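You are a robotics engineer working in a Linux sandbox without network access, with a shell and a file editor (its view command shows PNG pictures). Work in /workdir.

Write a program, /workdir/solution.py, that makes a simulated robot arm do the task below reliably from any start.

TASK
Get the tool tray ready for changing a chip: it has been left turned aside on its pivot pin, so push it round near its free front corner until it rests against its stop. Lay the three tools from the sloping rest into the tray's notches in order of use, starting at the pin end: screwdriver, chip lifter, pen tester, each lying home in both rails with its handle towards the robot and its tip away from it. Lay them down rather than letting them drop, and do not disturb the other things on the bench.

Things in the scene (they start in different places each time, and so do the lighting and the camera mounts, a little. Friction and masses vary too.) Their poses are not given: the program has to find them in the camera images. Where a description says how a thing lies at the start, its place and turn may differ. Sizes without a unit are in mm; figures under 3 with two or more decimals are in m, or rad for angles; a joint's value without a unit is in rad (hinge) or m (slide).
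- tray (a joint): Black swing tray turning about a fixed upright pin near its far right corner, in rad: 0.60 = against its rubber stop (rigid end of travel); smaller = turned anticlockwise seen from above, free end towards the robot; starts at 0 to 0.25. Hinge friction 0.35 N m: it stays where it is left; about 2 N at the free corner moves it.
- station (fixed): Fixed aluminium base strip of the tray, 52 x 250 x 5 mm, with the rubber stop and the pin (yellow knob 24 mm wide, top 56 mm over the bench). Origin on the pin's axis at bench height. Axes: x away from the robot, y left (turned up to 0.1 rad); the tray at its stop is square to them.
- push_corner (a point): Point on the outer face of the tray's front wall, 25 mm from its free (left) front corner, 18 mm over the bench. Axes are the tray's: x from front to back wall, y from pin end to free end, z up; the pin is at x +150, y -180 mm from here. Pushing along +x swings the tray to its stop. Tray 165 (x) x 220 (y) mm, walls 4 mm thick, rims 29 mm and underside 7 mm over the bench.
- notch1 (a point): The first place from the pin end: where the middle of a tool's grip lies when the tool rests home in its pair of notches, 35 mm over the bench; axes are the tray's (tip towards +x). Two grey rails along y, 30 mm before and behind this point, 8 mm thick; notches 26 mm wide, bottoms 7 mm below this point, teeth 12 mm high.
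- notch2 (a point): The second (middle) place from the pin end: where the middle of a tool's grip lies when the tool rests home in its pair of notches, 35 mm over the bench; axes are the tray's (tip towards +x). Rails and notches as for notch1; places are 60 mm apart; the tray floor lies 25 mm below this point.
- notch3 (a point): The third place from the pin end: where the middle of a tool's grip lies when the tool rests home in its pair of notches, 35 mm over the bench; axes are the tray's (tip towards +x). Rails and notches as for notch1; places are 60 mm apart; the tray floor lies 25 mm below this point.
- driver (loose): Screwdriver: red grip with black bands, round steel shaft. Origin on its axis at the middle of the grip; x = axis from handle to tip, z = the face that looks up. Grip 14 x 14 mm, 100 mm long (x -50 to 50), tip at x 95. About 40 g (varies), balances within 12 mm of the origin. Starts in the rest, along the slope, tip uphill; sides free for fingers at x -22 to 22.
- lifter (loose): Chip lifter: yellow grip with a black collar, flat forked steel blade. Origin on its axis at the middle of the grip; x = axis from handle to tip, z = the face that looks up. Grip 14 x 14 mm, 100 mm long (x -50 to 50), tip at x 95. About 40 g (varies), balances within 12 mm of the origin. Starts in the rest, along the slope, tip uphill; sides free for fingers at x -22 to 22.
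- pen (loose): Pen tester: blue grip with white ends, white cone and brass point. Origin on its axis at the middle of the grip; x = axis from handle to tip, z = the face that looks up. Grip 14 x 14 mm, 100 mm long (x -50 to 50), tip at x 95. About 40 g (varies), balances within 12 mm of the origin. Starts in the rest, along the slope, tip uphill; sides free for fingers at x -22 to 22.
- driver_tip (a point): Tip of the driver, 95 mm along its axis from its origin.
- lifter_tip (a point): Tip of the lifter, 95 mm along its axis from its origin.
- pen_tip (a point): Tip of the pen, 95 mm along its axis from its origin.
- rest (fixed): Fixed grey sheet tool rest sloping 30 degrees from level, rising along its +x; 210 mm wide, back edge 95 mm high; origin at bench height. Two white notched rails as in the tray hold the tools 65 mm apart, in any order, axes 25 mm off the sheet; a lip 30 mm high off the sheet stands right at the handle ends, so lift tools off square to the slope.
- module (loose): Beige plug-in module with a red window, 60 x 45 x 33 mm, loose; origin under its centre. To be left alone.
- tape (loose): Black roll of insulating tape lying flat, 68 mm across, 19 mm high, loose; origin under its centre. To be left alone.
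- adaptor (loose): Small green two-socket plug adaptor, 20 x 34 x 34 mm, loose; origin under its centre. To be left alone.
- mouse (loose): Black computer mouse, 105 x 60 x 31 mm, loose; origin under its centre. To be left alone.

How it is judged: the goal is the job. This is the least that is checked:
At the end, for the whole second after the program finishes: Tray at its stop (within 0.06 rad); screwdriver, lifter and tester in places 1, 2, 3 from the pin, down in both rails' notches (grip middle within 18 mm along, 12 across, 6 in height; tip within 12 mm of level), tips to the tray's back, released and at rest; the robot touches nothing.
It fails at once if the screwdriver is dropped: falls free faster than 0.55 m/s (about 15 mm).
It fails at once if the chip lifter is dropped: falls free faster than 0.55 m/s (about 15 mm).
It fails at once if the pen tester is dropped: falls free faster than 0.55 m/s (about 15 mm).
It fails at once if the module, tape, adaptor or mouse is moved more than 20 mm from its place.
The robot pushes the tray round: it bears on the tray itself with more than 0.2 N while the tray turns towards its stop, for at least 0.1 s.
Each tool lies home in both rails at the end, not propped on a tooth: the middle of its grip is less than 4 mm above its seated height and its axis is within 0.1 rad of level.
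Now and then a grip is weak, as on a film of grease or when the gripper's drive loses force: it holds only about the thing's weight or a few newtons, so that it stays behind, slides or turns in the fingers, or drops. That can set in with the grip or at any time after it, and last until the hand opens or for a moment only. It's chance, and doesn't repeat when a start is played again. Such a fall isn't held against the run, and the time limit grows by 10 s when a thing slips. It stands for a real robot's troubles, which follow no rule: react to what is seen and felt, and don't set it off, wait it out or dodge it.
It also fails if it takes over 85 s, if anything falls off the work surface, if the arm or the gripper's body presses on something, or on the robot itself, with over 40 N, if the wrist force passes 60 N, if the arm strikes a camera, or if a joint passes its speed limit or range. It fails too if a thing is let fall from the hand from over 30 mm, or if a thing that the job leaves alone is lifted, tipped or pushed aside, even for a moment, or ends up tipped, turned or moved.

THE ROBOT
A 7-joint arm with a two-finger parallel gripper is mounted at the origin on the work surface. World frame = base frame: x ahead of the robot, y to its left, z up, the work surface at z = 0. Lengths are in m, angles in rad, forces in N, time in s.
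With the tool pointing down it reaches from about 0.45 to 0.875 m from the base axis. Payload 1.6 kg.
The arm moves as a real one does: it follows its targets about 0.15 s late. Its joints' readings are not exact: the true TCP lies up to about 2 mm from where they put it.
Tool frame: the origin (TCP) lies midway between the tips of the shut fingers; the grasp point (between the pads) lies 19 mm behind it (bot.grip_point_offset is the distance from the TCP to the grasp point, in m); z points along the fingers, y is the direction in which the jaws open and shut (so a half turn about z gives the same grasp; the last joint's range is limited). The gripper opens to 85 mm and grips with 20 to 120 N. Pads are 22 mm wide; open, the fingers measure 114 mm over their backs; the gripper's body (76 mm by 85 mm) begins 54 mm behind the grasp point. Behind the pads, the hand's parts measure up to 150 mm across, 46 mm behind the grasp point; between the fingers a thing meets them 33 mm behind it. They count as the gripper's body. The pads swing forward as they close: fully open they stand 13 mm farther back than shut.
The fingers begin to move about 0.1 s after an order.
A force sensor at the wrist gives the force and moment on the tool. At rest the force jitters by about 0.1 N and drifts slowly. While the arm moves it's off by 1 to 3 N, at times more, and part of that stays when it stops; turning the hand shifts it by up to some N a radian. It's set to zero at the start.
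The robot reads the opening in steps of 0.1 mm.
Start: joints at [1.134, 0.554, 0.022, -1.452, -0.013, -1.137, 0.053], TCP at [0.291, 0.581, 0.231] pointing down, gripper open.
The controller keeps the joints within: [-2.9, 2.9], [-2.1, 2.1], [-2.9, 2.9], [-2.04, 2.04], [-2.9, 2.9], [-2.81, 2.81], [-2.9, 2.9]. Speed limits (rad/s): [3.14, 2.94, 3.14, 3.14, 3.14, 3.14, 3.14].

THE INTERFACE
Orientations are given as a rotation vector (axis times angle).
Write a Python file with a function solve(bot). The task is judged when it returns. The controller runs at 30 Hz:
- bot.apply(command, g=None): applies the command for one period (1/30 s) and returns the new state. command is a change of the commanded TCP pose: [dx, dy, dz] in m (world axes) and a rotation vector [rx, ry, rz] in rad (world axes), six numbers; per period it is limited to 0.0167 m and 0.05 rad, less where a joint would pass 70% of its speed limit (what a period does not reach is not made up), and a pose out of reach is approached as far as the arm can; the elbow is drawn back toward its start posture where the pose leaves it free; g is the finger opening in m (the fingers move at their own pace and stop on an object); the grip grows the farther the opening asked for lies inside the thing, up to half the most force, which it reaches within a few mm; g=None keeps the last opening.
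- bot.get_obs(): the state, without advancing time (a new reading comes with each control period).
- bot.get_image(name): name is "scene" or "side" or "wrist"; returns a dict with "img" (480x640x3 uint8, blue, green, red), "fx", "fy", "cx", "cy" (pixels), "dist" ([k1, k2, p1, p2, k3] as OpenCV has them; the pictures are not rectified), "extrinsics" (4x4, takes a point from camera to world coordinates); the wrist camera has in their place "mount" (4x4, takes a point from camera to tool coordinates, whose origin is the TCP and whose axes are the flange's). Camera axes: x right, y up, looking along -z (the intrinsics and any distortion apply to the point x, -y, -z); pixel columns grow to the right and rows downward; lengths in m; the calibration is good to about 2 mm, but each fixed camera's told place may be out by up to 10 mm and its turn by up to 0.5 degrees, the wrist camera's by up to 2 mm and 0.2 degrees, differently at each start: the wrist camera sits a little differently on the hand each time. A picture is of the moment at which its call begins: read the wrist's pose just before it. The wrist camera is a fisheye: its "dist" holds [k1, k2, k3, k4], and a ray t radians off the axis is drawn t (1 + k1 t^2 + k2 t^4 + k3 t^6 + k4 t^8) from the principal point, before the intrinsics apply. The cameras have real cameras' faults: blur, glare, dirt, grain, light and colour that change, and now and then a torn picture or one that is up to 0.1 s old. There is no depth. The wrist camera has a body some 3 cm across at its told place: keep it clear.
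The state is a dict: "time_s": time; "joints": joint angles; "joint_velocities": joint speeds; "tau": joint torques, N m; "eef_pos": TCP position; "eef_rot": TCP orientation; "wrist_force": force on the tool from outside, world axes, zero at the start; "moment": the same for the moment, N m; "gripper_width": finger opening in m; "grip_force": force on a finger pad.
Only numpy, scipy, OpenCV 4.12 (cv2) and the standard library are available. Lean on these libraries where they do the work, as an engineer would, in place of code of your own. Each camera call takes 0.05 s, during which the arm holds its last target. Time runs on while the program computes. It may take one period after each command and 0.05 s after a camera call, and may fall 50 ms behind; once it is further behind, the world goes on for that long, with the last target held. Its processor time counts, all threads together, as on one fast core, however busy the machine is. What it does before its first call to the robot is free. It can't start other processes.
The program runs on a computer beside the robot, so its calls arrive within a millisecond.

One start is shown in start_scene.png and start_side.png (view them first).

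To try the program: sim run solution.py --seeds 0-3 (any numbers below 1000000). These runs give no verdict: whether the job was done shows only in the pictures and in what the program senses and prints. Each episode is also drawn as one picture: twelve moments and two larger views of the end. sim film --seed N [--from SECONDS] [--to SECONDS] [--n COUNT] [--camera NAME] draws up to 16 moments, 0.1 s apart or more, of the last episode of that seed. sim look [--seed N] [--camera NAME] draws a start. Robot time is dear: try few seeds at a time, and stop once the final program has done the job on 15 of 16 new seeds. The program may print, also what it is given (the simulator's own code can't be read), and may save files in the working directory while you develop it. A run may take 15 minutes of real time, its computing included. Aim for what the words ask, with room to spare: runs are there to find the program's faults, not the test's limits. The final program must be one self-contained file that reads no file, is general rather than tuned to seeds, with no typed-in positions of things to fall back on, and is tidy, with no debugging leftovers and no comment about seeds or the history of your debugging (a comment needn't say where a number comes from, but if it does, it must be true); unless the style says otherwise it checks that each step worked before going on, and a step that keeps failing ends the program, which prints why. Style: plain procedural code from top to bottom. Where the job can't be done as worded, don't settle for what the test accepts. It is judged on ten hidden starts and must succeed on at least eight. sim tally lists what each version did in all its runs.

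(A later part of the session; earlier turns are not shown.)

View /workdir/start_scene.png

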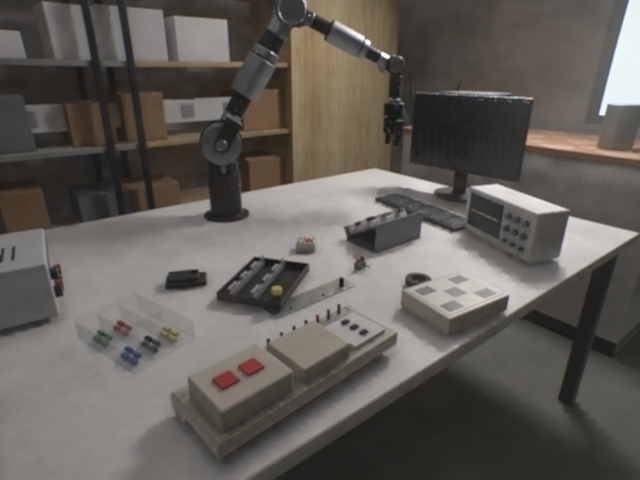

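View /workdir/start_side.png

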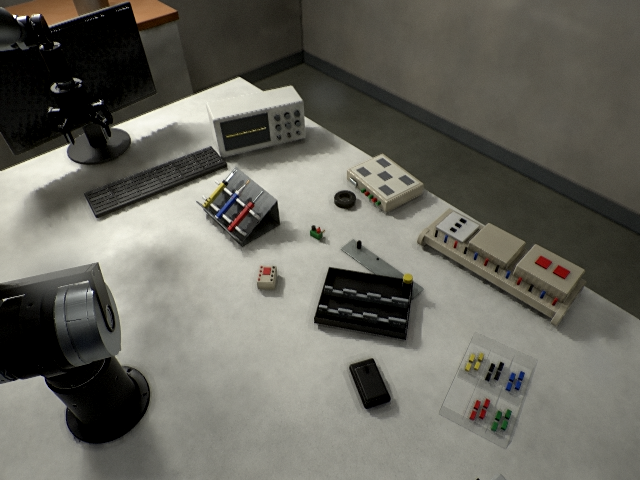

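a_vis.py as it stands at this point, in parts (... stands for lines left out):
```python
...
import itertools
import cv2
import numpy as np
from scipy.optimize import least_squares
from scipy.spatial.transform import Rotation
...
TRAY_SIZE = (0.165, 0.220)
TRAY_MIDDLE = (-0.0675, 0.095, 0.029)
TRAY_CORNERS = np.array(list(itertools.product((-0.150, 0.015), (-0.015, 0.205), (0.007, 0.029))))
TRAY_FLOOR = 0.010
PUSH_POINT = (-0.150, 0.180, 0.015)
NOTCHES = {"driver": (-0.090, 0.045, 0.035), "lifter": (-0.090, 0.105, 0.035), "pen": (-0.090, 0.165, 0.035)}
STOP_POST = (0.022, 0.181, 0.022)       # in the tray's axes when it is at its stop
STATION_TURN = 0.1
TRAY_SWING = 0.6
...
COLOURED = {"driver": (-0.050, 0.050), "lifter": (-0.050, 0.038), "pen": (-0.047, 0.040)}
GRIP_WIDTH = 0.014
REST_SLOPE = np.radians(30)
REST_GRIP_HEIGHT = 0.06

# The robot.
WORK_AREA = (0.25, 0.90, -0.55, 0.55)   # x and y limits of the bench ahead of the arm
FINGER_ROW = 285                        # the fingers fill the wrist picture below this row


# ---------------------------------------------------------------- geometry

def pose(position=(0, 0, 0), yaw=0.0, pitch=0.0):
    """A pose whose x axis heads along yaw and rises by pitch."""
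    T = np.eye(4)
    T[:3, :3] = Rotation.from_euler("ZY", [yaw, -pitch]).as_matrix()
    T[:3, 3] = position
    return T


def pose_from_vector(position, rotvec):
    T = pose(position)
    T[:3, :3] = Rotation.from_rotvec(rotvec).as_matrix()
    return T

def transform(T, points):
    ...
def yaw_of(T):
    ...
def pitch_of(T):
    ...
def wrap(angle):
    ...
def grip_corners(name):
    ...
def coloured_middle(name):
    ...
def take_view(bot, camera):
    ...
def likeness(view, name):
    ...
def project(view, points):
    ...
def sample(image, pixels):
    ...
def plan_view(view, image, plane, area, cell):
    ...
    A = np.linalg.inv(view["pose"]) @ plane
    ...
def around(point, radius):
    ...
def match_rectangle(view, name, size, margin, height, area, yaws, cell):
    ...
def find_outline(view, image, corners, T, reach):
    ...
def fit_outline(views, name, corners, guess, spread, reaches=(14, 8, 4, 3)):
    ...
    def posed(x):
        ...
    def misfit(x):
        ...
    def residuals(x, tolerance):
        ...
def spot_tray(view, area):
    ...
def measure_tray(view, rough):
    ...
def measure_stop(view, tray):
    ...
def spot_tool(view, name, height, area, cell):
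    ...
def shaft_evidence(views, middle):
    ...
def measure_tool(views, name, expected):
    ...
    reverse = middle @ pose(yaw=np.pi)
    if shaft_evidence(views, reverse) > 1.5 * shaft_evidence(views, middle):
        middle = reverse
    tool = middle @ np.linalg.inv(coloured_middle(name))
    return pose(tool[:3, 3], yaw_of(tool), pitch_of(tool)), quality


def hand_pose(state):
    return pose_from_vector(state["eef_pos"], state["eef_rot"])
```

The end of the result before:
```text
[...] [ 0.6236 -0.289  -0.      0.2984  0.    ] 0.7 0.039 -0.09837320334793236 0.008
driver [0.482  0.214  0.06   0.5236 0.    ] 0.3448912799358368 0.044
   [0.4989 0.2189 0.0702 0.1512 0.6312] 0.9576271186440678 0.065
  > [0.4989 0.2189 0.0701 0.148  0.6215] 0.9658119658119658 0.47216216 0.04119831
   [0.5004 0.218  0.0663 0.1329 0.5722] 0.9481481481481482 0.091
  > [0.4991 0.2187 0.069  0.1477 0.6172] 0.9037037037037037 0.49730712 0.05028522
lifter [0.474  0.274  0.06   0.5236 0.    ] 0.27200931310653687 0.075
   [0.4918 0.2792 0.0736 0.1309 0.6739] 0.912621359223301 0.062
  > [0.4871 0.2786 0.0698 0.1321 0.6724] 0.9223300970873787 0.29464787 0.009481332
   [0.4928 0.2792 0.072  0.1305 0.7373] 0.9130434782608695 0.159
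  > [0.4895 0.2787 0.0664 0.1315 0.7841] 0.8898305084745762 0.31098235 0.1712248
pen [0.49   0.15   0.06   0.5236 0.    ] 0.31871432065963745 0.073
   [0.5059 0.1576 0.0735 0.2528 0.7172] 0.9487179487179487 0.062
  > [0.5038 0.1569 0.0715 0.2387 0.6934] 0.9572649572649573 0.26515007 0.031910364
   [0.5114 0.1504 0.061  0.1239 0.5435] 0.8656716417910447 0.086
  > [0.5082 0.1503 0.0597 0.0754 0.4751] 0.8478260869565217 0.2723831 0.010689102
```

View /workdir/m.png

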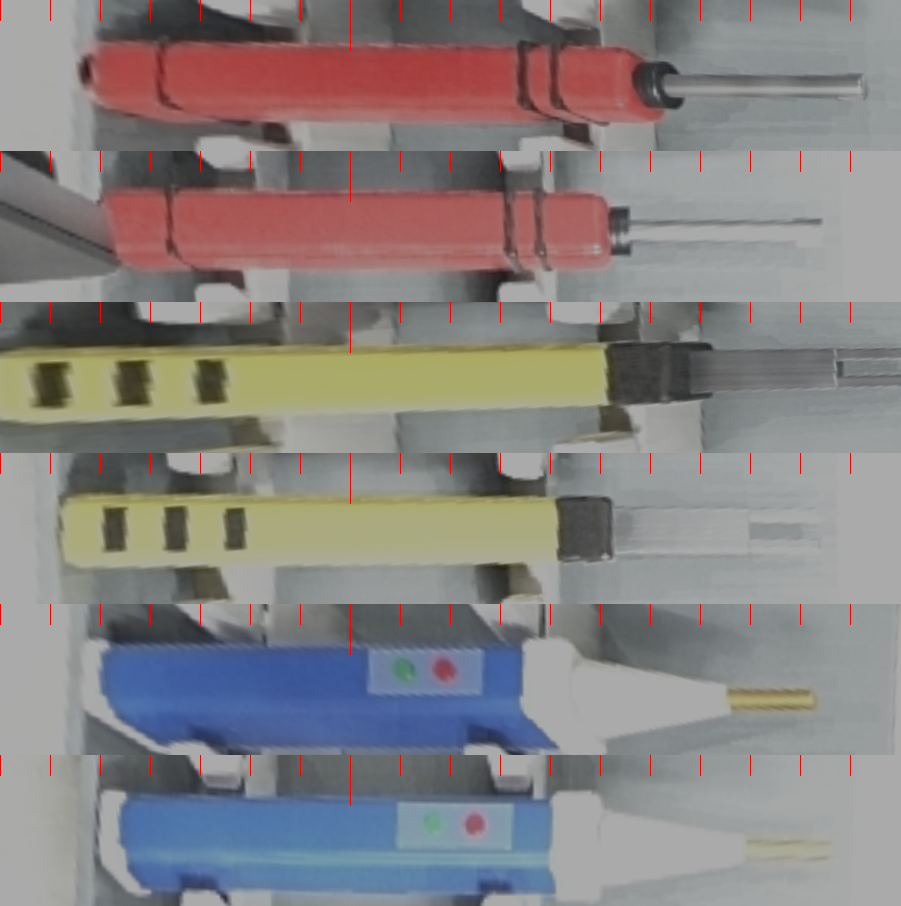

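```bash
cd /workdir; python3 - <<'E'
s=open('a_vis.py').read()
s=s[:s.index('def hand_pose')]
s=s.replace('''below this row
''','''below this row
RATE = 30
SHOULDER = (0.0, 0.0, 0.281)
WRIST_LENGTH = 0.309                    # from the wrist's centre to the TCP
LEAST_REACH = 0.48                      # shoulder to wrist, with the elbow almost fully bent
HAND_DOWN = np.diag([1.0, -1, -1, 1])
OPENING = 0.040
GRASP_DEPTH = 0.016                     # how far the fingertips reach past a tool's axis
FINGER_HALF_WIDTH = 0.011
TRAVEL_HEIGHT = 0.125
ATTEMPTS = 4
''')
s+='''# ---------------------------------------------------------------- motion

def hand_pose(state):
    return pose_from_vector(state["eef_pos"], state["eef_rot"])


def hand_at(point, yaw, tilt, offset=(0, 0, 0)):
    """The hand pose that has point at offset in the hand's axes, tilted outward by tilt or as far as reach allows."""
    for allowed in np.arange(tilt, -0.6, -0.01):
        hand = pose(point, yaw, allowed) @ HAND_DOWN @ pose(-np.asarray(offset))
        if np.linalg.norm(transform(hand, (0, 0, -WRIST_LENGTH)) - SHOULDER) >= LEAST_REACH:
            return hand
    return pose(point, yaw, min(tilt, 0)) @ HAND_DOWN @ pose(-np.asarray(offset))


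def shifted(T, shift):
    return pose(shift) @ T


def at_height(T, height):
    return shifted(T, (0, 0, height - T[2, 3]))


def difference(target, start):
    return np.append(target[:3, 3] - start[:3, 3], Rotation.from_matrix(target[:3, :3] @ start[:3, :3].T).as_rotvec())


def wait(bot, seconds, opening=None):
    for _ in range(round(seconds * RATE)):
        state = bot.apply(np.zeros(6), opening)
    return state


def command(bot, arm, target, opening=None):
    state = bot.apply(difference(target, arm["target"]), opening)
    arm["target"] = target
    return state


def move(bot, arm, waypoints, speed=0.32, opening=None, stop=None, steady=False):
    """Run through the waypoints, smoothly or at a steady speed; False if stop(state) ended it early."""
    poses = [arm["target"], *waypoints]
    legs = [difference(b, a) for a, b in zip(poses, poses[1:])]
    times = np.cumsum([0] + [max(np.linalg.norm(leg[:3]) / speed, np.linalg.norm(leg[3:]) / 0.7, 1e-6) for leg in legs])
    progress = np.linspace(0, 1, int((times[-1] + (0.04 if steady else 0.25)) * RATE) + 1)[1:]
    for t in times[-1] * (progress if steady else progress ** 2 * (3 - 2 * progress)):
        index = min(np.searchsorted(times, t), len(legs)) - 1
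        step = legs[index] * (t - times[index]) / (times[index + 1] - times[index])
        target = shifted(poses[index], step[:3])
        target[:3, :3] = Rotation.from_rotvec(step[3:]).as_matrix() @ target[:3, :3]
        state = command(bot, arm, target, opening)
        if stop and stop(state):
            return False
    return True


def settle(bot, arm):
    """Let the arm come to rest, and make up whatever it fell short of its target."""
    for _ in range(2):
        goal, reached = arm["target"], hand_pose(wait(bot, 0.33))
        error = difference(goal, reached)
        if np.linalg.norm(error[:3]) < 0.002 and np.linalg.norm(error[3:]) < 0.01:
            return
        arm["target"] = reached
        move(bot, arm, [goal])
    arm["target"] = hand_pose(wait(bot, 0.33))


def move_to_contact(bot, arm, waypoints, speed, limit, steady=False):
    """Move until the force changes by limit, and then stay where the hand is; True if it did."""
    baseline = bot.get_obs()["wrist_force"]

    def touching(state):
        return np.linalg.norm(state["wrist_force"] - baseline) > limit

    if move(bot, arm, waypoints, speed, stop=touching, steady=steady):
        if not any(touching(bot.apply(np.zeros(6))) for _ in range(5)):
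            return False
    move(bot, arm, [hand_pose(bot.get_obs())], steady=True)
    return True


def travel(bot, arm, goal, opening=None):
    """Go to a pose by way of a height that clears everything in the work area."""
    start = arm["target"]
    waypoints = [goal]
    if np.linalg.norm(goal[:2, 3] - start[:2, 3]) > 0.08:
        waypoints = [at_height(T, max(T[2, 3], TRAVEL_HEIGHT)) for T in (start, goal)] + waypoints
    move(bot, arm, waypoints, opening=opening)
    settle(bot, arm)


def give_up(reason):
    raise RuntimeError(reason)


# ---------------------------------------------------------------- the tray

def look_at_tray(bot, arm, rough):
    """The tray's pose and its heading at the stop, measured from above."""
    for height in (0.33, 0.36, 0.30):
        target = transform(pose(rough[:3, 3]), (-0.060, 0.085, 0.029))
        travel(bot, arm, hand_at(target, 0.0, 0.0, (0.025, -0.010, height - 0.142)), OPENING)
        view = take_view(bot, "wrist")
        tray, quality = measure_tray(view, rough)
        stop_yaw = measure_stop(view, tray)
        if quality > 0.55 and stop_yaw is not None:
            return tray, stop_yaw
        rough = spot_tray(take_view(bot, "side"), WORK_AREA)
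    give_up("the tray and its stop cannot be made out")


def push_tray(bot, arm, tray, stop_yaw):
    """Push the front wall round with the shut fingers until the stop is felt."""
    def pushing(yaw, gap=0.0):
        point = transform(pose(tray[:3, 3], yaw), np.subtract(PUSH_POINT, (FINGER_HALF_WIDTH + gap, 0, 0)))
        return hand_at(point, stop_yaw, 0.0)

    start = pushing(yaw_of(tray), gap=0.018)
    move(bot, arm, [at_height(start, 0.09), at_height(start, 0.055)], opening=0.0)
    settle(bot, arm)
    if not move_to_contact(bot, arm, [start], 0.08, 8.0):
        arc = [pushing(yaw) for yaw in np.linspace(max(yaw_of(tray), stop_yaw + 0.03), stop_yaw + 0.03, 12)]
        if not move_to_contact(bot, arm, arc, 0.09, 12.0):
            move_to_contact(bot, arm, [pushing(stop_yaw - 0.04)], 0.010, 6.0, steady=True)
    clear = arm["target"] @ pose((-0.008, 0, 0))
    move(bot, arm, [clear, at_height(clear, 0.06)], 0.15)


def bring_tray_home(bot, arm, rough):
    tray, stop_yaw = look_at_tray(bot, arm, rough)
    for _ in range(ATTEMPTS):
        push_tray(bot, arm, tray, stop_yaw)
        tray, stop_yaw = look_at_tray(bot, arm, pose(tray[:3, 3], stop_yaw))
        print(f"tray: {yaw_of(tray) - stop_yaw:+.3f} rad from its stop")
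        if abs(yaw_of(tray) - stop_yaw) < 0.03:
            return tray
    give_up("the tray does not come to its stop")


# ---------------------------------------------------------------- the tools

def look_at_tool(bot, arm, name, expected):
    """Measure a tool from either side of the place where it is expected; None if it is not there."""
    heading = 0.0
    stations = [hand_at(expected[:3, 3], heading, 0.0, (0.050, -0.010 + side, 0.095)) for side in (-0.04, 0.04)]
    stations.sort(key=lambda T: np.linalg.norm(T[:3, 3] - arm["target"][:3, 3]))
    views = []
    for station in stations:
        travel(bot, arm, station, OPENING)
        views.append(take_view(bot, "wrist"))
    tool, quality = measure_tool(views, name, expected)
    print("  seen", name, np.round(tool[:3, 3], 4), round(yaw_of(tool), 3), round(pitch_of(tool), 3), round(quality, 2))
    return tool if quality > 0.6 else None


def find_tool(bot, arm, name, expected):
    """Look for a tool where it is expected, and failing that over the whole work area."""
    for attempt in range(ATTEMPTS):
        tool = look_at_tool(bot, arm, name, expected)
        if tool is not None:
            return tool
        travel(bot, arm, at_height(arm["target"], 0.30))
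        view = take_view(bot, "side" if attempt % 2 else "wrist")
        spot, _ = spot_tool(view, name, 0.025, WORK_AREA, 0.004)
        expected = pose(spot[:3, 3], yaw_of(expected))
    give_up(f"the {name} cannot be found")


def is_home(tool, home):
    error = np.linalg.inv(home) @ tool
    return (np.all(np.abs(error[:3, 3]) < (0.012, 0.009, 0.005))
            and abs(pitch_of(error)) < 0.08 and abs(yaw_of(error)) < 0.25)


def holding(state):
    return state["gripper_width"] > 0.6 * GRIP_WIDTH


def pick(bot, arm, name, tool):
    """Grip a tool and lift it square to its axis; its pose in the hand, or None if that failed."""
    depth = np.clip(tool[2, 3] - 0.004, 0.003, GRASP_DEPTH)
    grasp = hand_at(tool[:3, 3], yaw_of(tool), pitch_of(tool) / 2, (0, 0, -depth))
    up = tool[:3, 2]
    travel(bot, arm, shifted(grasp, 0.045 * up), OPENING)
    move_to_contact(bot, arm, [grasp], 0.07, 6.0)
    wait(bot, 0.15)
    state = wait(bot, 0.6, 0.0)
    print("  grip", state["gripper_width"], state["grip_force"], state["wrist_force"])
    in_hand = np.linalg.inv(hand_pose(state)) @ tool
    in_hand[1, 3] = 0.0
    take_view(bot, "wrist")
    move(bot, arm, [shifted(grasp, 0.045 * up + 0.003 * tool[:3, 0])], 0.09)
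    settle(bot, arm)
    take_view(bot, "wrist")
    return in_hand if holding(bot.get_obs()) else None


def lay(bot, arm, name, in_hand, home):
    goal = home @ np.linalg.inv(in_hand)
    above = shifted(goal, (0, 0, 0.03))
    height = max(arm["target"][2, 3], 0.09)
    if not move(bot, arm, [at_height(arm["target"], height), at_height(goal, height), above], 0.25,
                stop=lambda state: not holding(state)):
        return
    settle(bot, arm)
    take_view(bot, "wrist")
    if not move_to_contact(bot, arm, [shifted(goal, (0, 0, 0.005))], 0.05, 5.0):
        touched = move_to_contact(bot, arm, [shifted(goal, (0, 0, -0.005))], 0.010, 2.5, steady=True)
        print("  touched", touched, arm["target"][2, 3] - goal[2, 3])
    wait(bot, 0.15)
    wait(bot, 0.5, OPENING)
    move(bot, arm, [shifted(arm["target"], (0, 0, 0.045))], 0.15)


def put_tool_home(bot, arm, name, expected, home):
    tool = find_tool(bot, arm, name, expected)
    for _ in range(ATTEMPTS):
        in_hand = pick(bot, arm, name, tool)
        if in_hand is not None:
            lay(bot, arm, name, in_hand, home)
            tool = hand_pose(bot.get_obs()) @ in_hand
            tool = pose((*tool[:2, 3], home[2, 3]), yaw_of(tool))
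        tool = find_tool(bot, arm, name, tool)
        print("  error", np.round((np.linalg.inv(home) @ tool)[:3, 3], 4), bot.get_obs()["time_s"])
        if is_home(tool, home):
            return
    give_up(f"the {name} does not come to lie in its notches")


def solve(bot):
    cv2.setNumThreads(1)
    arm = {"target": hand_pose(bot.get_obs())}
    overview = take_view(bot, "side")
    try:
        tray = bring_tray_home(bot, arm, spot_tray(overview, WORK_AREA))
        for name, notch in NOTCHES.items():
            spot, _ = spot_tool(overview, name, REST_GRIP_HEIGHT, WORK_AREA, 0.004)
            put_tool_home(bot, arm, name, pose(spot[:3, 3], 0.0, REST_SLOPE), tray @ pose(notch))
    except RuntimeError as reason:
        print("stopped:", reason)
'''
open('solution.py','w').write(s)
E
cat > wrap.txt <<'E'

_solve = solve
def solve(bot):
    import pickle, os, time
    L, I = [], []
    class B:
        def apply(s, c, g=None):
            o = bot.apply(c, g); L.append(dict(o, cmd=np.array(c), g=g)); return o
        def get_obs(s): return bot.get_obs()
        def get_image(s, n):
            o = bot.get_obs(); im = bot.get_image(n); I.append((n, o, im)); return im
    try: _solve(B())
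    finally:
        fn = 'd/r%d_%d.pkl' % (time.time() % 100000, I[0][2]['extrinsics'][0,3]*1e6 % 1000)
        print('log', fn); pickle.dump((L, I), open(fn, 'wb'))
E
cat solution.py wrap.txt > dev.py; sim run dev.py --seeds 0
```

```text
seed 0: ran (92.64 s, 0.56 s of it while the program computed)
  peaks (forces smoothed over 0.04 s; joint_speed as a share of its limit): {'wrist_N': 14.65, 'joint_speed': 0.39}
  printed:
    tray: -0.004 rad from its stop
      seen driver [0.4993 0.2176 0.0641] 0.112 0.552 0.97
      grip 0.013952 5.15179418027401 [ 1.01943969 -0.64969145 -0.01595791]
      seen driver [0.4989 0.2171 0.064 ] 0.107 0.562 0.97
      error [-0.0849  0.4465  0.029 ] 18.7667
      grip 0.012862 60.23847699165344 [-4.90917955 -1.83458039 13.32261592]
      touched True 1.053313525777727e-05
      seen driver [ 0.5432 -0.2357  0.034 ] -0.089 0.015 0.9
      error [ 0.0024 -0.0001 -0.001 ] 29.9833
      seen lifter [0.4921 0.2795 0.0624] 0.113 0.568 0.86
      grip 0.013952 3.3913229405879974 [ 0.8007471  -0.68047161  0.13486221]
      seen lifter [0.4911 0.2792 0.0631] 0.111 0.596 0.88
      error [-0.0986  0.4476  0.0281] 38.9917
      grip 0.012862 60.12948274612427 [-5.51390963 -1.52955387 12.75122856]
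      touched True 0.0003822993957247785
      seen lifter [ 0.5509 -0.1761  0.0356] -0.095 -0.014 0.99
      error [ 0.0043 -0.      0.0006] 50.2417
      seen pen [0.506  0.1534 0.0659] 0.122 0.619 0.98
      grip 0.012753 60.306440591812134 [-4.54503417 -1.19104382 12.94558646]
      touched True 0.003771600225907657
      seen pen [ 0.5543 -0.1165  0.0322] -0.076 0.117 0.81
      error [ 0.0021 -0.0003 -0.0028] 63.05
      grip 0.012862 60.133506059646606 [-0.77239943 -0.2254268   9.2350799 ]
      touched True 0.0009276058692569734
      seen pen [ 0.5517 -0.1166  0.0322] -0.065 0.085 0.82
      error [-0.0005 -0.0007 -0.0028] 72.3333
      grip 0.012862 60.31061232089996 [-1.52930966 -0.02045518 10.37634903]
      touched True -0.00031021553507810246
      seen pen [ 0.5514 -0.1164  0.032 ] -0.062 0.138 0.81
      error [-0.0008 -0.0005 -0.003 ] 81.8083
      grip 0.012862 60.12225687503815 [-2.46880971  0.32575128  9.33919   ]
      touched True 0.001288322685885336
      seen pen [ 0.5519 -0.1168  0.0312] -0.06 0.095 0.8
      error [-0.0003 -0.0008 -0.0038] 91.2167
    stopped: the pen does not come to lie in its notches
    log d/r23852_792.pkl
seed 0 drawn, picture: /workdir/pics/film_3_0.png
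1 run
```

View /workdir/pics/film_3_0.png

```bash
cd /workdir; cat > mont.py <<'E'
import sys,pickle,cv2,numpy as np
L,I=pickle.load(open(sys.argv[1],'rb'))
ks=[int(k) for k in sys.argv[2:]] or range(len(I))
a=[]
for k in ks:
    im=I[k][2]['img'].copy();cv2.putText(im,'%d %.1f'%(k,I[k][1]['time_s']),(5,470),0,1.2,(0,255,255),3);a.append(im)
c=3 if len(a)<=9 else 4 if len(a)<=16 else 6
while len(a)%c:a.append(a[0]*0)
m=np.vstack([np.hstack(a[i:i+c]) for i in range(0,len(a),c)])
cv2.imwrite('m.png',cv2.resize(m,None,fx=3/c,fy=3/c,interpolation=cv2.INTER_AREA))
E
python3 mont.py d/r23852_792.pkl; cat > tr.py <<'E'
import sys,pickle,numpy as np
np.set_printoptions(precision=4,suppress=True,linewidth=160)
L,I=pickle.load(open(sys.argv[1],'rb'))
for a,b in zip(sys.argv[2::2],sys.argv[3::2]):
  for o in [o for o in L if float(a)<=o['time_s']<=float(b)][::2]: print('%.2f'%o['time_s'],o['eef_pos'],o['wrist_force'].round(1),'%.4f %.1f'%(o['gripper_width'],o['grip_force']),o['g'])
  print()
E
python3 tr.py d/r23852_792.pkl 5.5 9.5 14.3 17 20 22.6 25.5 28
```

View /workdir/m.png

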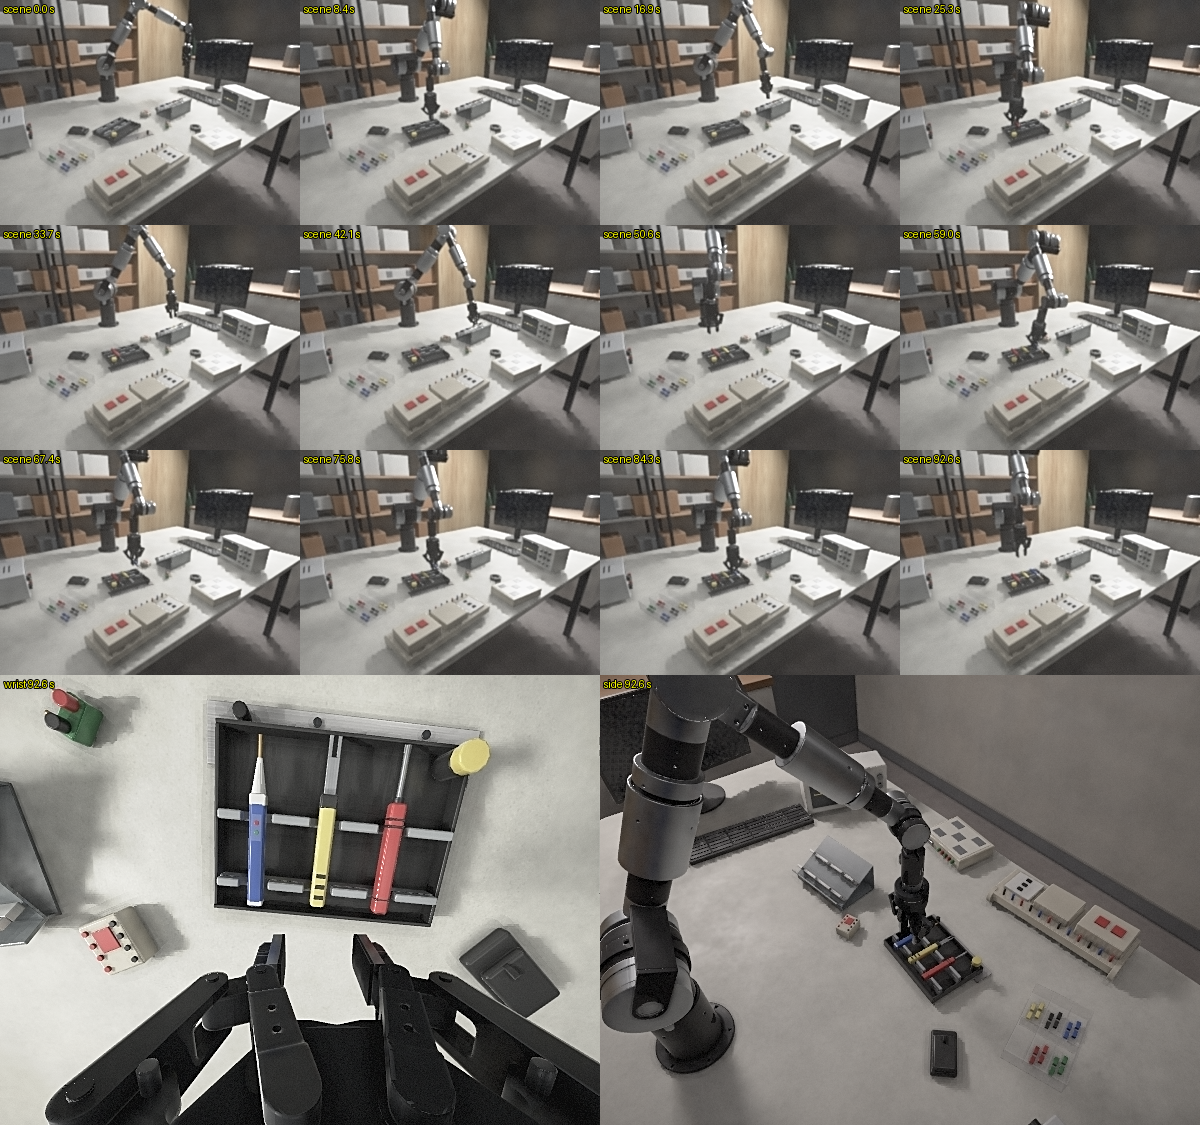

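```text
5.50 [ 0.4019 -0.1695  0.0151] [ 0.7 -0.9 -0.3] 0.0000 0.0 None
5.57 [ 0.4021 -0.1695  0.015 ] [ 0.7 -1.1 -0.1] 0.0000 0.0 None
5.63 [ 0.4029 -0.1693  0.0148] [ 0.4 -0.7 -0.4] 0.0000 0.0 None
5.70 [ 0.4046 -0.1689  0.0146] [ 0.7 -1.2 -0.2] 0.0000 0.0 None
5.77 [ 0.4073 -0.1682  0.0145] [ 0.9 -1.1 -0.2] 0.0000 0.0 None
5.83 [ 0.4111 -0.1673  0.0146] [ 1.  -1.2 -0.5] 0.0000 0.0 None
5.90 [ 0.4156 -0.1656  0.0148] [ 0.9 -2.2  0.3] 0.0000 0.0 None
5.97 [ 0.4186 -0.1621  0.0149] [-1.2 -2.1 -0.9] -0.0000 1.2 None
6.03 [ 0.4219 -0.1573  0.015 ] [-0.9 -2.2 -0.9] -0.0000 0.9 None
6.10 [ 0.4259 -0.1518  0.0148] [-0.4 -2.  -0.2] -0.0000 0.9 None
6.17 [ 0.4306 -0.1458  0.0147] [-0.8 -2.7  0.2] -0.0000 0.8 None
6.23 [ 0.4354 -0.1397  0.0147] [-1.3 -2.7 -0.5] -0.0000 0.8 None
6.30 [ 0.4402 -0.1338  0.0148] [-1.4 -2.7 -0.6] -0.0000 0.8 None
6.37 [ 0.4451 -0.1281  0.0149] [-0.9 -2.4 -0.9] -0.0000 0.8 None
6.43 [ 0.4502 -0.1229  0.0149] [-1.2 -2.  -1. ] -0.0000 0.8 None
6.50 [ 0.4554 -0.1181  0.015 ] [-1.7 -1.9 -1.5] -0.0000 0.9 None
6.57 [ 0.4597 -0.1137  0.0151] [-1.1 -2.3 -0.5] -0.0000 0.7 None
6.63 [ 0.4634 -0.1098  0.0151] [-0.9 -1.8 -0.5] -0.0000 0.8 None
6.70 [ 0.4671 -0.1065  0.0153] [ 0.  -1.3 -0.9] -0.0000 0.9 None
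6.77 [ 0.4705 -0.1037  0.0157] [-1.4 -0.9 -1.8] -0.0000 1.1 None
6.83 [ 0.4733 -0.1017  0.0157] [-1.2 -0.4 -0.4] 0.0000 1.2 None
6.90 [ 0.4751 -0.1004  0.0155] [-1.3 -0.2  2.2] 0.0000 1.1 None
6.97 [ 0.4759 -0.0998  0.0153] [-1.1 -0.6  1.4] 0.0000 1.0 None
7.03 [ 0.476  -0.0996  0.0152] [-0.9 -1.   1.2] -0.0000 0.8 None
7.10 [ 0.476  -0.0996  0.0151] [-1.  -0.8  1.3] -0.0000 0.9 None
7.17 [ 0.4762 -0.0994  0.0151] [-1.  -1.   1.5] -0.0000 0.8 None
7.23 [ 0.4767 -0.099   0.015 ] [-0.7 -1.   0.8] -0.0000 0.7 None
7.30 [ 0.4772 -0.0986  0.015 ] [-0.5 -1.4  0.6] -0.0000 0.7 None
7.37 [ 0.4776 -0.0983  0.015 ] [-0.6 -1.4  0.7] -0.0000 0.7 None
7.43 [ 0.4781 -0.098   0.015 ] [-0.6 -1.5  0.7] -0.0000 0.7 None
7.50 [ 0.4786 -0.0976  0.015 ] [-0.3 -1.6  0.6] -0.0000 0.7 None
7.57 [ 0.4791 -0.0972  0.015 ] [-0.2 -1.5  0.3] -0.0000 0.6 None
7.63 [ 0.4796 -0.0968  0.015 ] [-0.2 -1.5 -0.1] -0.0000 0.6 None
7.70 [ 0.4801 -0.0964  0.0149] [-0.2 -1.4 -0.2] -0.0000 0.6 None
7.77 [ 0.4805 -0.096   0.0149] [-0.3 -1.4 -0.2] 0.0000 0.7 None
7.83 [ 0.481  -0.0957  0.0149] [-0.3 -1.4 -0.2] 0.0000 0.7 None
7.90 [ 0.4816 -0.0953  0.015 ] [-0.3 -1.3 -0.2] 0.0000 0.7 None
7.97 [ 0.4821 -0.0949  0.0149] [-0.4 -1.6 -0.5] 0.0000 0.6 None
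8.03 [ 0.4824 -0.0946  0.015 ] [-1.6 -2.4  0.4] 0.0000 1.3 None
8.10 [ 0.4824 -0.0944  0.0149] [-2.6 -2.5  1. ] 0.0000 1.8 None
8.17 [ 0.4825 -0.0942  0.0149] [-4.4 -3.7  1.8] 0.0000 2.5 None
8.23 [ 0.4825 -0.094   0.0149] [-5.5 -4.   2.4] 0.0000 3.0 None
8.30 [ 0.4825 -0.0937  0.0148] [-6.3 -4.5  2.7] 0.0000 3.5 None
8.37 [ 0.4825 -0.0936  0.0148] [-4.9 -2.7  3.2] 0.0000 2.8 None
8.43 [ 0.4824 -0.0937  0.0148] [-1.3 -1.2  1.8] 0.0000 1.0 None
8.50 [ 0.4817 -0.0937  0.0145] [ 1.8 -0.9 -0.2] 0.0000 0.0 None
8.57 [ 0.478  -0.0933  0.0155] [ 1.1 -0.9 -1.3] 0.0000 0.0 None
8.63 [ 0.4754 -0.093   0.0202] [ 0.6 -1.7 -1.5] 0.0000 0.0 None
8.70 [ 0.4744 -0.093   0.0279] [ 0.6 -1.5 -0.2] 0.0000 0.0 None
8.77 [ 0.4742 -0.0931  0.0369] [ 1.8 -0.9 -0.4] 0.0000 0.0 None
8.83 [ 0.4748 -0.0931  0.0457] [ 0.7 -0.7 -0.4] 0.0000 0.0 None
8.90 [ 0.4754 -0.0931  0.053 ] [ 1.  -1.4  0.1] 0.0000 0.0 None
8.97 [ 0.4756 -0.093   0.0579] [ 0.5 -1.7  0.9] 0.0000 0.0 0.04
9.03 [ 0.4752 -0.0929  0.0606] [ 0.8 -1.5  0.4] 0.0036 0.0 0.04
9.10 [ 0.4741 -0.0928  0.0641] [ 0.5 -1.1 -1.2] 0.0133 0.0 0.04
9.17 [ 0.4733 -0.0929  0.0716] [ 1.1 -1.  -1.4] 0.0233 0.0 0.04
9.23 [ 0.4732 -0.0931  0.0841] [ 0.7 -0.7 -1.5] 0.0332 0.0 0.04
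9.30 [ 0.4736 -0.0932  0.1009] [ 0.1 -0.5 -1.1] 0.0398 0.0 0.04
9.37 [ 0.477  -0.0967  0.1192] [-0.4  0.5  0.3] 0.0400 0.0 0.04
9.43 [ 0.4846 -0.1065  0.1356] [0.5 1.1 1.4] 0.0400 0.0 0.04
9.50 [ 0.4934 -0.1218  0.1497] [ 0.2 -0.3  0.5] 0.0400 0.0 0.04

14.30 [0.4825 0.2157 0.0828] [ 0.6 -0.5  0.6] 0.0400 0.0 None
14.37 [0.4846 0.2162 0.079 ] [ 0.6 -0.6  0.4] 0.0400 0.0 None
14.43 [0.487  0.2165 0.0747] [ 0.7 -0.5 -0.2] 0.0400 0.0 None
14.50 [0.4896 0.2166 0.0702] [ 1.  -0.2  0.8] 0.0400 0.0 None
14.57 [0.4924 0.2167 0.0656] [ 0.8 -1.1  0.3] 0.0400 0.0 None
14.63 [0.495  0.2169 0.0613] [ 0.9 -0.9 -0.1] 0.0400 0.0 None
14.70 [0.4974 0.2171 0.0574] [ 0.9 -0.5 -0.2] 0.0400 0.0 None
14.77 [0.4995 0.2173 0.0539] [ 1.  -0.3  0.7] 0.0400 0.0 None
14.83 [0.5012 0.2174 0.0512] [ 0.6 -0.7 -0.1] 0.0400 0.0 None
14.90 [0.5022 0.2175 0.0494] [ 0.8 -0.9 -0.1] 0.0400 0.0 None
14.97 [0.5028 0.2176 0.0487] [ 0.8 -0.7  0.3] 0.0400 0.0 None
15.03 [0.503  0.2178 0.0487] [ 0.9 -0.7  0.3] 0.0400 0.0 None
15.10 [0.5031 0.2179 0.0487] [ 0.8 -0.6  0.4] 0.0400 0.0 None
15.17 [0.5032 0.2179 0.0487] [ 0.6 -0.6  0.4] 0.0400 0.0 0.0
15.23 [0.5032 0.218  0.0487] [ 0.8 -0.8  0.3] 0.0400 0.0 0.0
15.30 [0.5032 0.218  0.0487] [ 0.8 -0.8  0.3] 0.0316 0.0 0.0
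15.37 [0.5032 0.218  0.0487] [ 0.7 -0.7  0.2] 0.0217 0.0 0.0
15.43 [0.5032 0.2181 0.0488] [-4.6 -2.6 10. ] 0.0129 60.4 0.0
15.50 [0.5032 0.218  0.0488] [-4.8 -2.  12.6] 0.0129 60.1 0.0
15.57 [0.5032 0.218  0.0488] [-4.9 -2.1 12.9] 0.0129 60.2 0.0
15.63 [0.5033 0.2181 0.0488] [ 1.  -0.8 -0.1] 0.0129 58.9 0.0
15.70 [0.5032 0.2181 0.0487] [ 0.9 -0.6 -0.3] 0.0136 19.0 0.0
15.82 [0.5032 0.2181 0.0488] [ 0.9 -0.7  0.2] 0.0140 1.7 None
15.88 [0.5033 0.2181 0.0488] [ 1.  -0.7  0.2] 0.0140 1.6 None
15.95 [0.5033 0.2181 0.0489] [ 1.1 -1.  -0.1] 0.0140 1.6 None
16.02 [0.5027 0.2182 0.0501] [ 1.  -0.9 -0.1] 0.0140 1.5 None
16.08 [0.5012 0.2179 0.0531] [ 1.7 -0.2 -0.3] 0.0140 1.4 None
16.15 [0.499  0.2173 0.0575] [ 1.3 -0.3 -0.6] 0.0140 1.2 None
16.22 [0.4963 0.217  0.0629] [ 1.  -0.8 -0. ] 0.0140 1.1 None
16.28 [0.4935 0.2167 0.0685] [ 1.  -1.2 -0.1] 0.0138 1.5 None
16.35 [0.4907 0.2166 0.074 ] [ 0.7 -1.2  0.4] 0.0082 0.0 None
16.42 [0.4881 0.2165 0.0791] [ 0.3 -1.2  0.4] 0.0002 0.0 None
16.48 [0.4858 0.2164 0.0833] [ 1.2 -0.5  0.1] 0.0000 0.0 None
16.55 [0.4841 0.2163 0.0864] [ 0.7 -0.4  0.4] 0.0000 0.0 None
16.62 [0.4831 0.2162 0.0881] [ 0.7 -0.7  0.3] 0.0000 0.0 None
16.68 [0.4826 0.2162 0.0886] [ 0.5 -0.4  0.2] 0.0000 0.0 None
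16.75 [0.4824 0.216  0.0885] [ 0.6 -0.3  0.1] 0.0000 0.0 None
16.82 [0.4823 0.2159 0.0885] [ 0.9 -0.4  0. ] 0.0000 0.0 None
16.93 [0.4823 0.2158 0.0885] [ 0.9 -0.6  0.1] 0.0000 0.0 0.04
17.00 [0.4819 0.2156 0.0884] [ 1.4 -0.7  0.2] 0.0000 0.0 0.04

20.00 [0.4809 0.2149 0.0839] [ 0.8 -0.5  0.5] 0.0400 0.0 None
20.07 [0.4827 0.2155 0.0807] [ 1.  -0.4 -0. ] 0.0400 0.0 None
20.13 [0.485  0.216  0.0766] [ 1.1 -0.9  0.5] 0.0400 0.0 None
20.20 [0.4876 0.2161 0.0722] [ 0.7 -0.8  0.5] 0.0400 0.0 None
20.27 [0.4904 0.2162 0.0677] [ 0.9 -1.3  0.3] 0.0400 0.0 None
20.33 [0.4931 0.2163 0.0632] [ 1.  -0.8  0.2] 0.0400 0.0 None
20.40 [0.4957 0.2165 0.0591] [ 0.9 -0.6  0.6] 0.0400 0.0 None
20.47 [0.498  0.2167 0.0554] [ 0.9 -0.7  0.1] 0.0400 0.0 None
20.53 [0.5    0.2169 0.0523] [ 1.  -0.8  0.3] 0.0400 0.0 None
20.60 [0.5013 0.217  0.0501] [ 1.4 -0.5  0.1] 0.0400 0.0 None
20.67 [0.5021 0.2171 0.0488] [ 1.2 -0.5 -0.2] 0.0400 0.0 None
20.73 [0.5025 0.2172 0.0485] [ 0.9 -0.4  0.1] 0.0400 0.0 None
20.80 [0.5026 0.2174 0.0485] [ 0.9 -0.5  0.4] 0.0400 0.0 None
20.87 [0.5027 0.2175 0.0486] [ 0.9 -0.5  0.3] 0.0400 0.0 None
20.93 [0.5027 0.2175 0.0486] [ 0.8 -0.6  0.2] 0.0400 0.0 0.0
21.00 [0.5027 0.2175 0.0486] [ 0.8 -0.5  0.3] 0.0364 0.0 0.0
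21.07 [0.5027 0.2176 0.0486] [ 0.9 -0.5  0.2] 0.0267 0.0 0.0
21.13 [0.5027 0.2176 0.0486] [ 0.9 -0.5  0.2] 0.0167 0.0 0.0
21.20 [0.5027 0.2176 0.0486] [-4.5 -1.5 12.3] 0.0129 60.1 0.0
21.27 [0.5027 0.2176 0.0487] [-4.8 -1.7 13.3] 0.0129 60.2 0.0
21.33 [0.5027 0.2176 0.0486] [-4.7 -1.8 13.3] 0.0129 60.2 0.0
21.40 [0.5027 0.2176 0.0487] [-4.8 -1.7 13.4] 0.0129 60.2 0.0
21.47 [0.5027 0.2176 0.0486] [-4.9 -1.8 13.3] 0.0129 60.2 0.0
21.58 [0.5027 0.2176 0.0487] [-4.9 -1.8 13.3] 0.0129 60.2 None
21.65 [0.5027 0.2176 0.0487] [-2.1 -1.7  5.6] 0.0129 59.2 None
21.72 [0.5027 0.2179 0.0493] [ 0.9 -0.5 -0.7] 0.0129 58.4 None
21.78 [0.5016 0.2178 0.0513] [ 1.5  0.3 -0.6] 0.0129 58.4 None
21.85 [0.4995 0.2171 0.0549] [ 1.8 -0.6  0.1] 0.0129 58.4 None
21.92 [0.4969 0.2167 0.0597] [ 0.9 -0.3  0.4] 0.0129 58.4 None
21.98 [0.4941 0.2165 0.0653] [ 0.4 -0.7 -0.3] 0.0129 58.4 None
22.05 [0.4913 0.2165 0.0709] [ 0.7 -0.6 -0.1] 0.0129 58.4 None
22.12 [0.4885 0.2164 0.0763] [ 1.2 -0.8 -0.4] 0.0129 58.4 None
22.18 [0.486  0.2162 0.0809] [ 0.9 -0.6 -0.7] 0.0129 58.4 None
22.25 [0.484  0.216  0.0846] [ 0.2 -0.6  0. ] 0.0129 58.4 None
22.32 [0.4826 0.2159 0.0871] [ 1.  -0.2  0.2] 0.0129 58.4 None
22.38 [0.482  0.2158 0.0881] [ 0.9 -0.2 -0.1] 0.0129 58.4 None
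22.45 [0.4816 0.2157 0.0882] [ 0.9 -0.3 -0.3] 0.0129 58.4 None
22.52 [0.4814 0.2156 0.0882] [ 1.  -0.2 -0.3] 0.0129 58.4 None
22.58 [0.4814 0.2155 0.0882] [ 1.  -0.4 -0.4] 0.0129 58.4 None

25.52 [ 0.5364 -0.235   0.0475] [ 0.9 -1.1 -0.9] 0.0129 58.4 None
25.58 [ 0.5366 -0.2351  0.0453] [ 1.5 -1.1 -1. ] 0.0129 58.4 None
25.65 [ 0.5365 -0.2351  0.042 ] [ 0.8 -0.8 -0.9] 0.0129 58.4 None
25.72 [ 0.5363 -0.235   0.0383] [ 0.2 -0.6 -0.6] 0.0129 58.4 None
25.78 [ 0.536  -0.235   0.0346] [ 0.7 -0.5 -0.8] 0.0129 58.4 None
25.85 [ 0.5359 -0.2349  0.0313] [ 0.8 -1.1 -0.9] 0.0129 58.4 None
25.92 [ 0.5358 -0.2349  0.0285] [ 0.9 -0.7 -1.2] 0.0129 58.4 None
25.98 [ 0.5357 -0.2349  0.0265] [ 0.7 -0.8 -0.7] 0.0129 58.4 None
26.05 [ 0.5357 -0.2349  0.0253] [ 0.7 -0.9 -0.7] 0.0129 58.4 None
26.12 [ 0.5357 -0.2349  0.0247] [ 1.  -1.  -0.6] 0.0129 58.4 None
26.18 [ 0.5356 -0.2349  0.0242] [ 0.8 -0.9 -0.9] 0.0129 58.4 None
26.25 [ 0.5356 -0.2349  0.0239] [ 0.8 -1.  -0.8] 0.0129 58.4 None
26.32 [ 0.5357 -0.2349  0.0236] [ 0.8 -1.  -1. ] 0.0129 58.4 None
26.38 [ 0.5358 -0.2349  0.0232] [ 0.6 -1.3 -1. ] 0.0129 58.4 None
26.45 [ 0.5359 -0.235   0.0228] [ 0.7 -1.1 -0.9] 0.0129 58.4 None
26.52 [ 0.5359 -0.235   0.0222] [ 0.6 -0.8 -0.9] 0.0129 58.4 None
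26.58 [ 0.5359 -0.235   0.0217] [ 0.6 -1.1 -0.9] 0.0129 58.4 None
26.65 [ 0.536  -0.235   0.0211] [ 0.6 -0.9 -1. ] 0.0129 58.4 None
26.72 [ 0.536  -0.235   0.0206] [ 0.6 -1.  -1.1] 0.0129 58.4 None
26.78 [ 0.5361 -0.235   0.0201] [ 0.7 -1.3 -1. ] 0.0129 58.4 None
26.85 [ 0.536  -0.235   0.0198] [-0.  -0.2  4.6] 0.0129 59.1 None
26.92 [ 0.536  -0.235   0.0197] [-0.9  0.7  7.7] 0.0129 59.5 None
26.98 [ 0.536  -0.235   0.0198] [-0.4 -0.3  3.4] 0.0129 59.0 None
27.05 [ 0.5361 -0.235   0.02  ] [ 0.2 -0.6  1.4] 0.0129 58.8 0.04
27.12 [ 0.5361 -0.2351  0.0198] [ 0.9 -0.9 -0.6] 0.0165 0.0 0.04
27.18 [ 0.5361 -0.2351  0.0197] [ 0.8 -1.  -0.3] 0.0262 0.0 0.04
27.25 [ 0.536  -0.235   0.0196] [ 0.9 -1.  -0.5] 0.0361 0.0 0.04
27.32 [ 0.536  -0.235   0.0197] [ 0.9 -0.9 -0.6] 0.0400 0.0 0.04
27.38 [ 0.536  -0.235   0.0197] [ 0.9 -0.9 -0.5] 0.0400 0.0 0.04
27.45 [ 0.536  -0.235   0.0198] [ 0.9 -0.9 -0.4] 0.0400 0.0 0.04
27.52 [ 0.536  -0.235   0.0199] [ 1.  -0.8 -0.3] 0.0400 0.0 None
27.58 [ 0.5361 -0.235   0.02  ] [ 0.9 -0.8 -0.5] 0.0400 0.0 None
27.65 [ 0.5363 -0.2351  0.0208] [ 0.8 -1.  -0.9] 0.0400 0.0 None
27.72 [ 0.5359 -0.2349  0.024 ] [ 0.8 -0.5 -1.3] 0.0400 0.0 None
27.78 [ 0.5353 -0.2348  0.0297] [ 0.6 -0.2 -0.4] 0.0400 0.0 None
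27.85 [ 0.535  -0.2347  0.0373] [-0.  -0.9 -0.4] 0.0400 0.0 None
27.92 [ 0.5355 -0.2349  0.0459] [ 1.3 -1.5 -0.8] 0.0400 0.0 None
27.98 [ 0.5361 -0.2351  0.0541] [ 0.9 -1.1 -0.3] 0.0400 0.0 None
```

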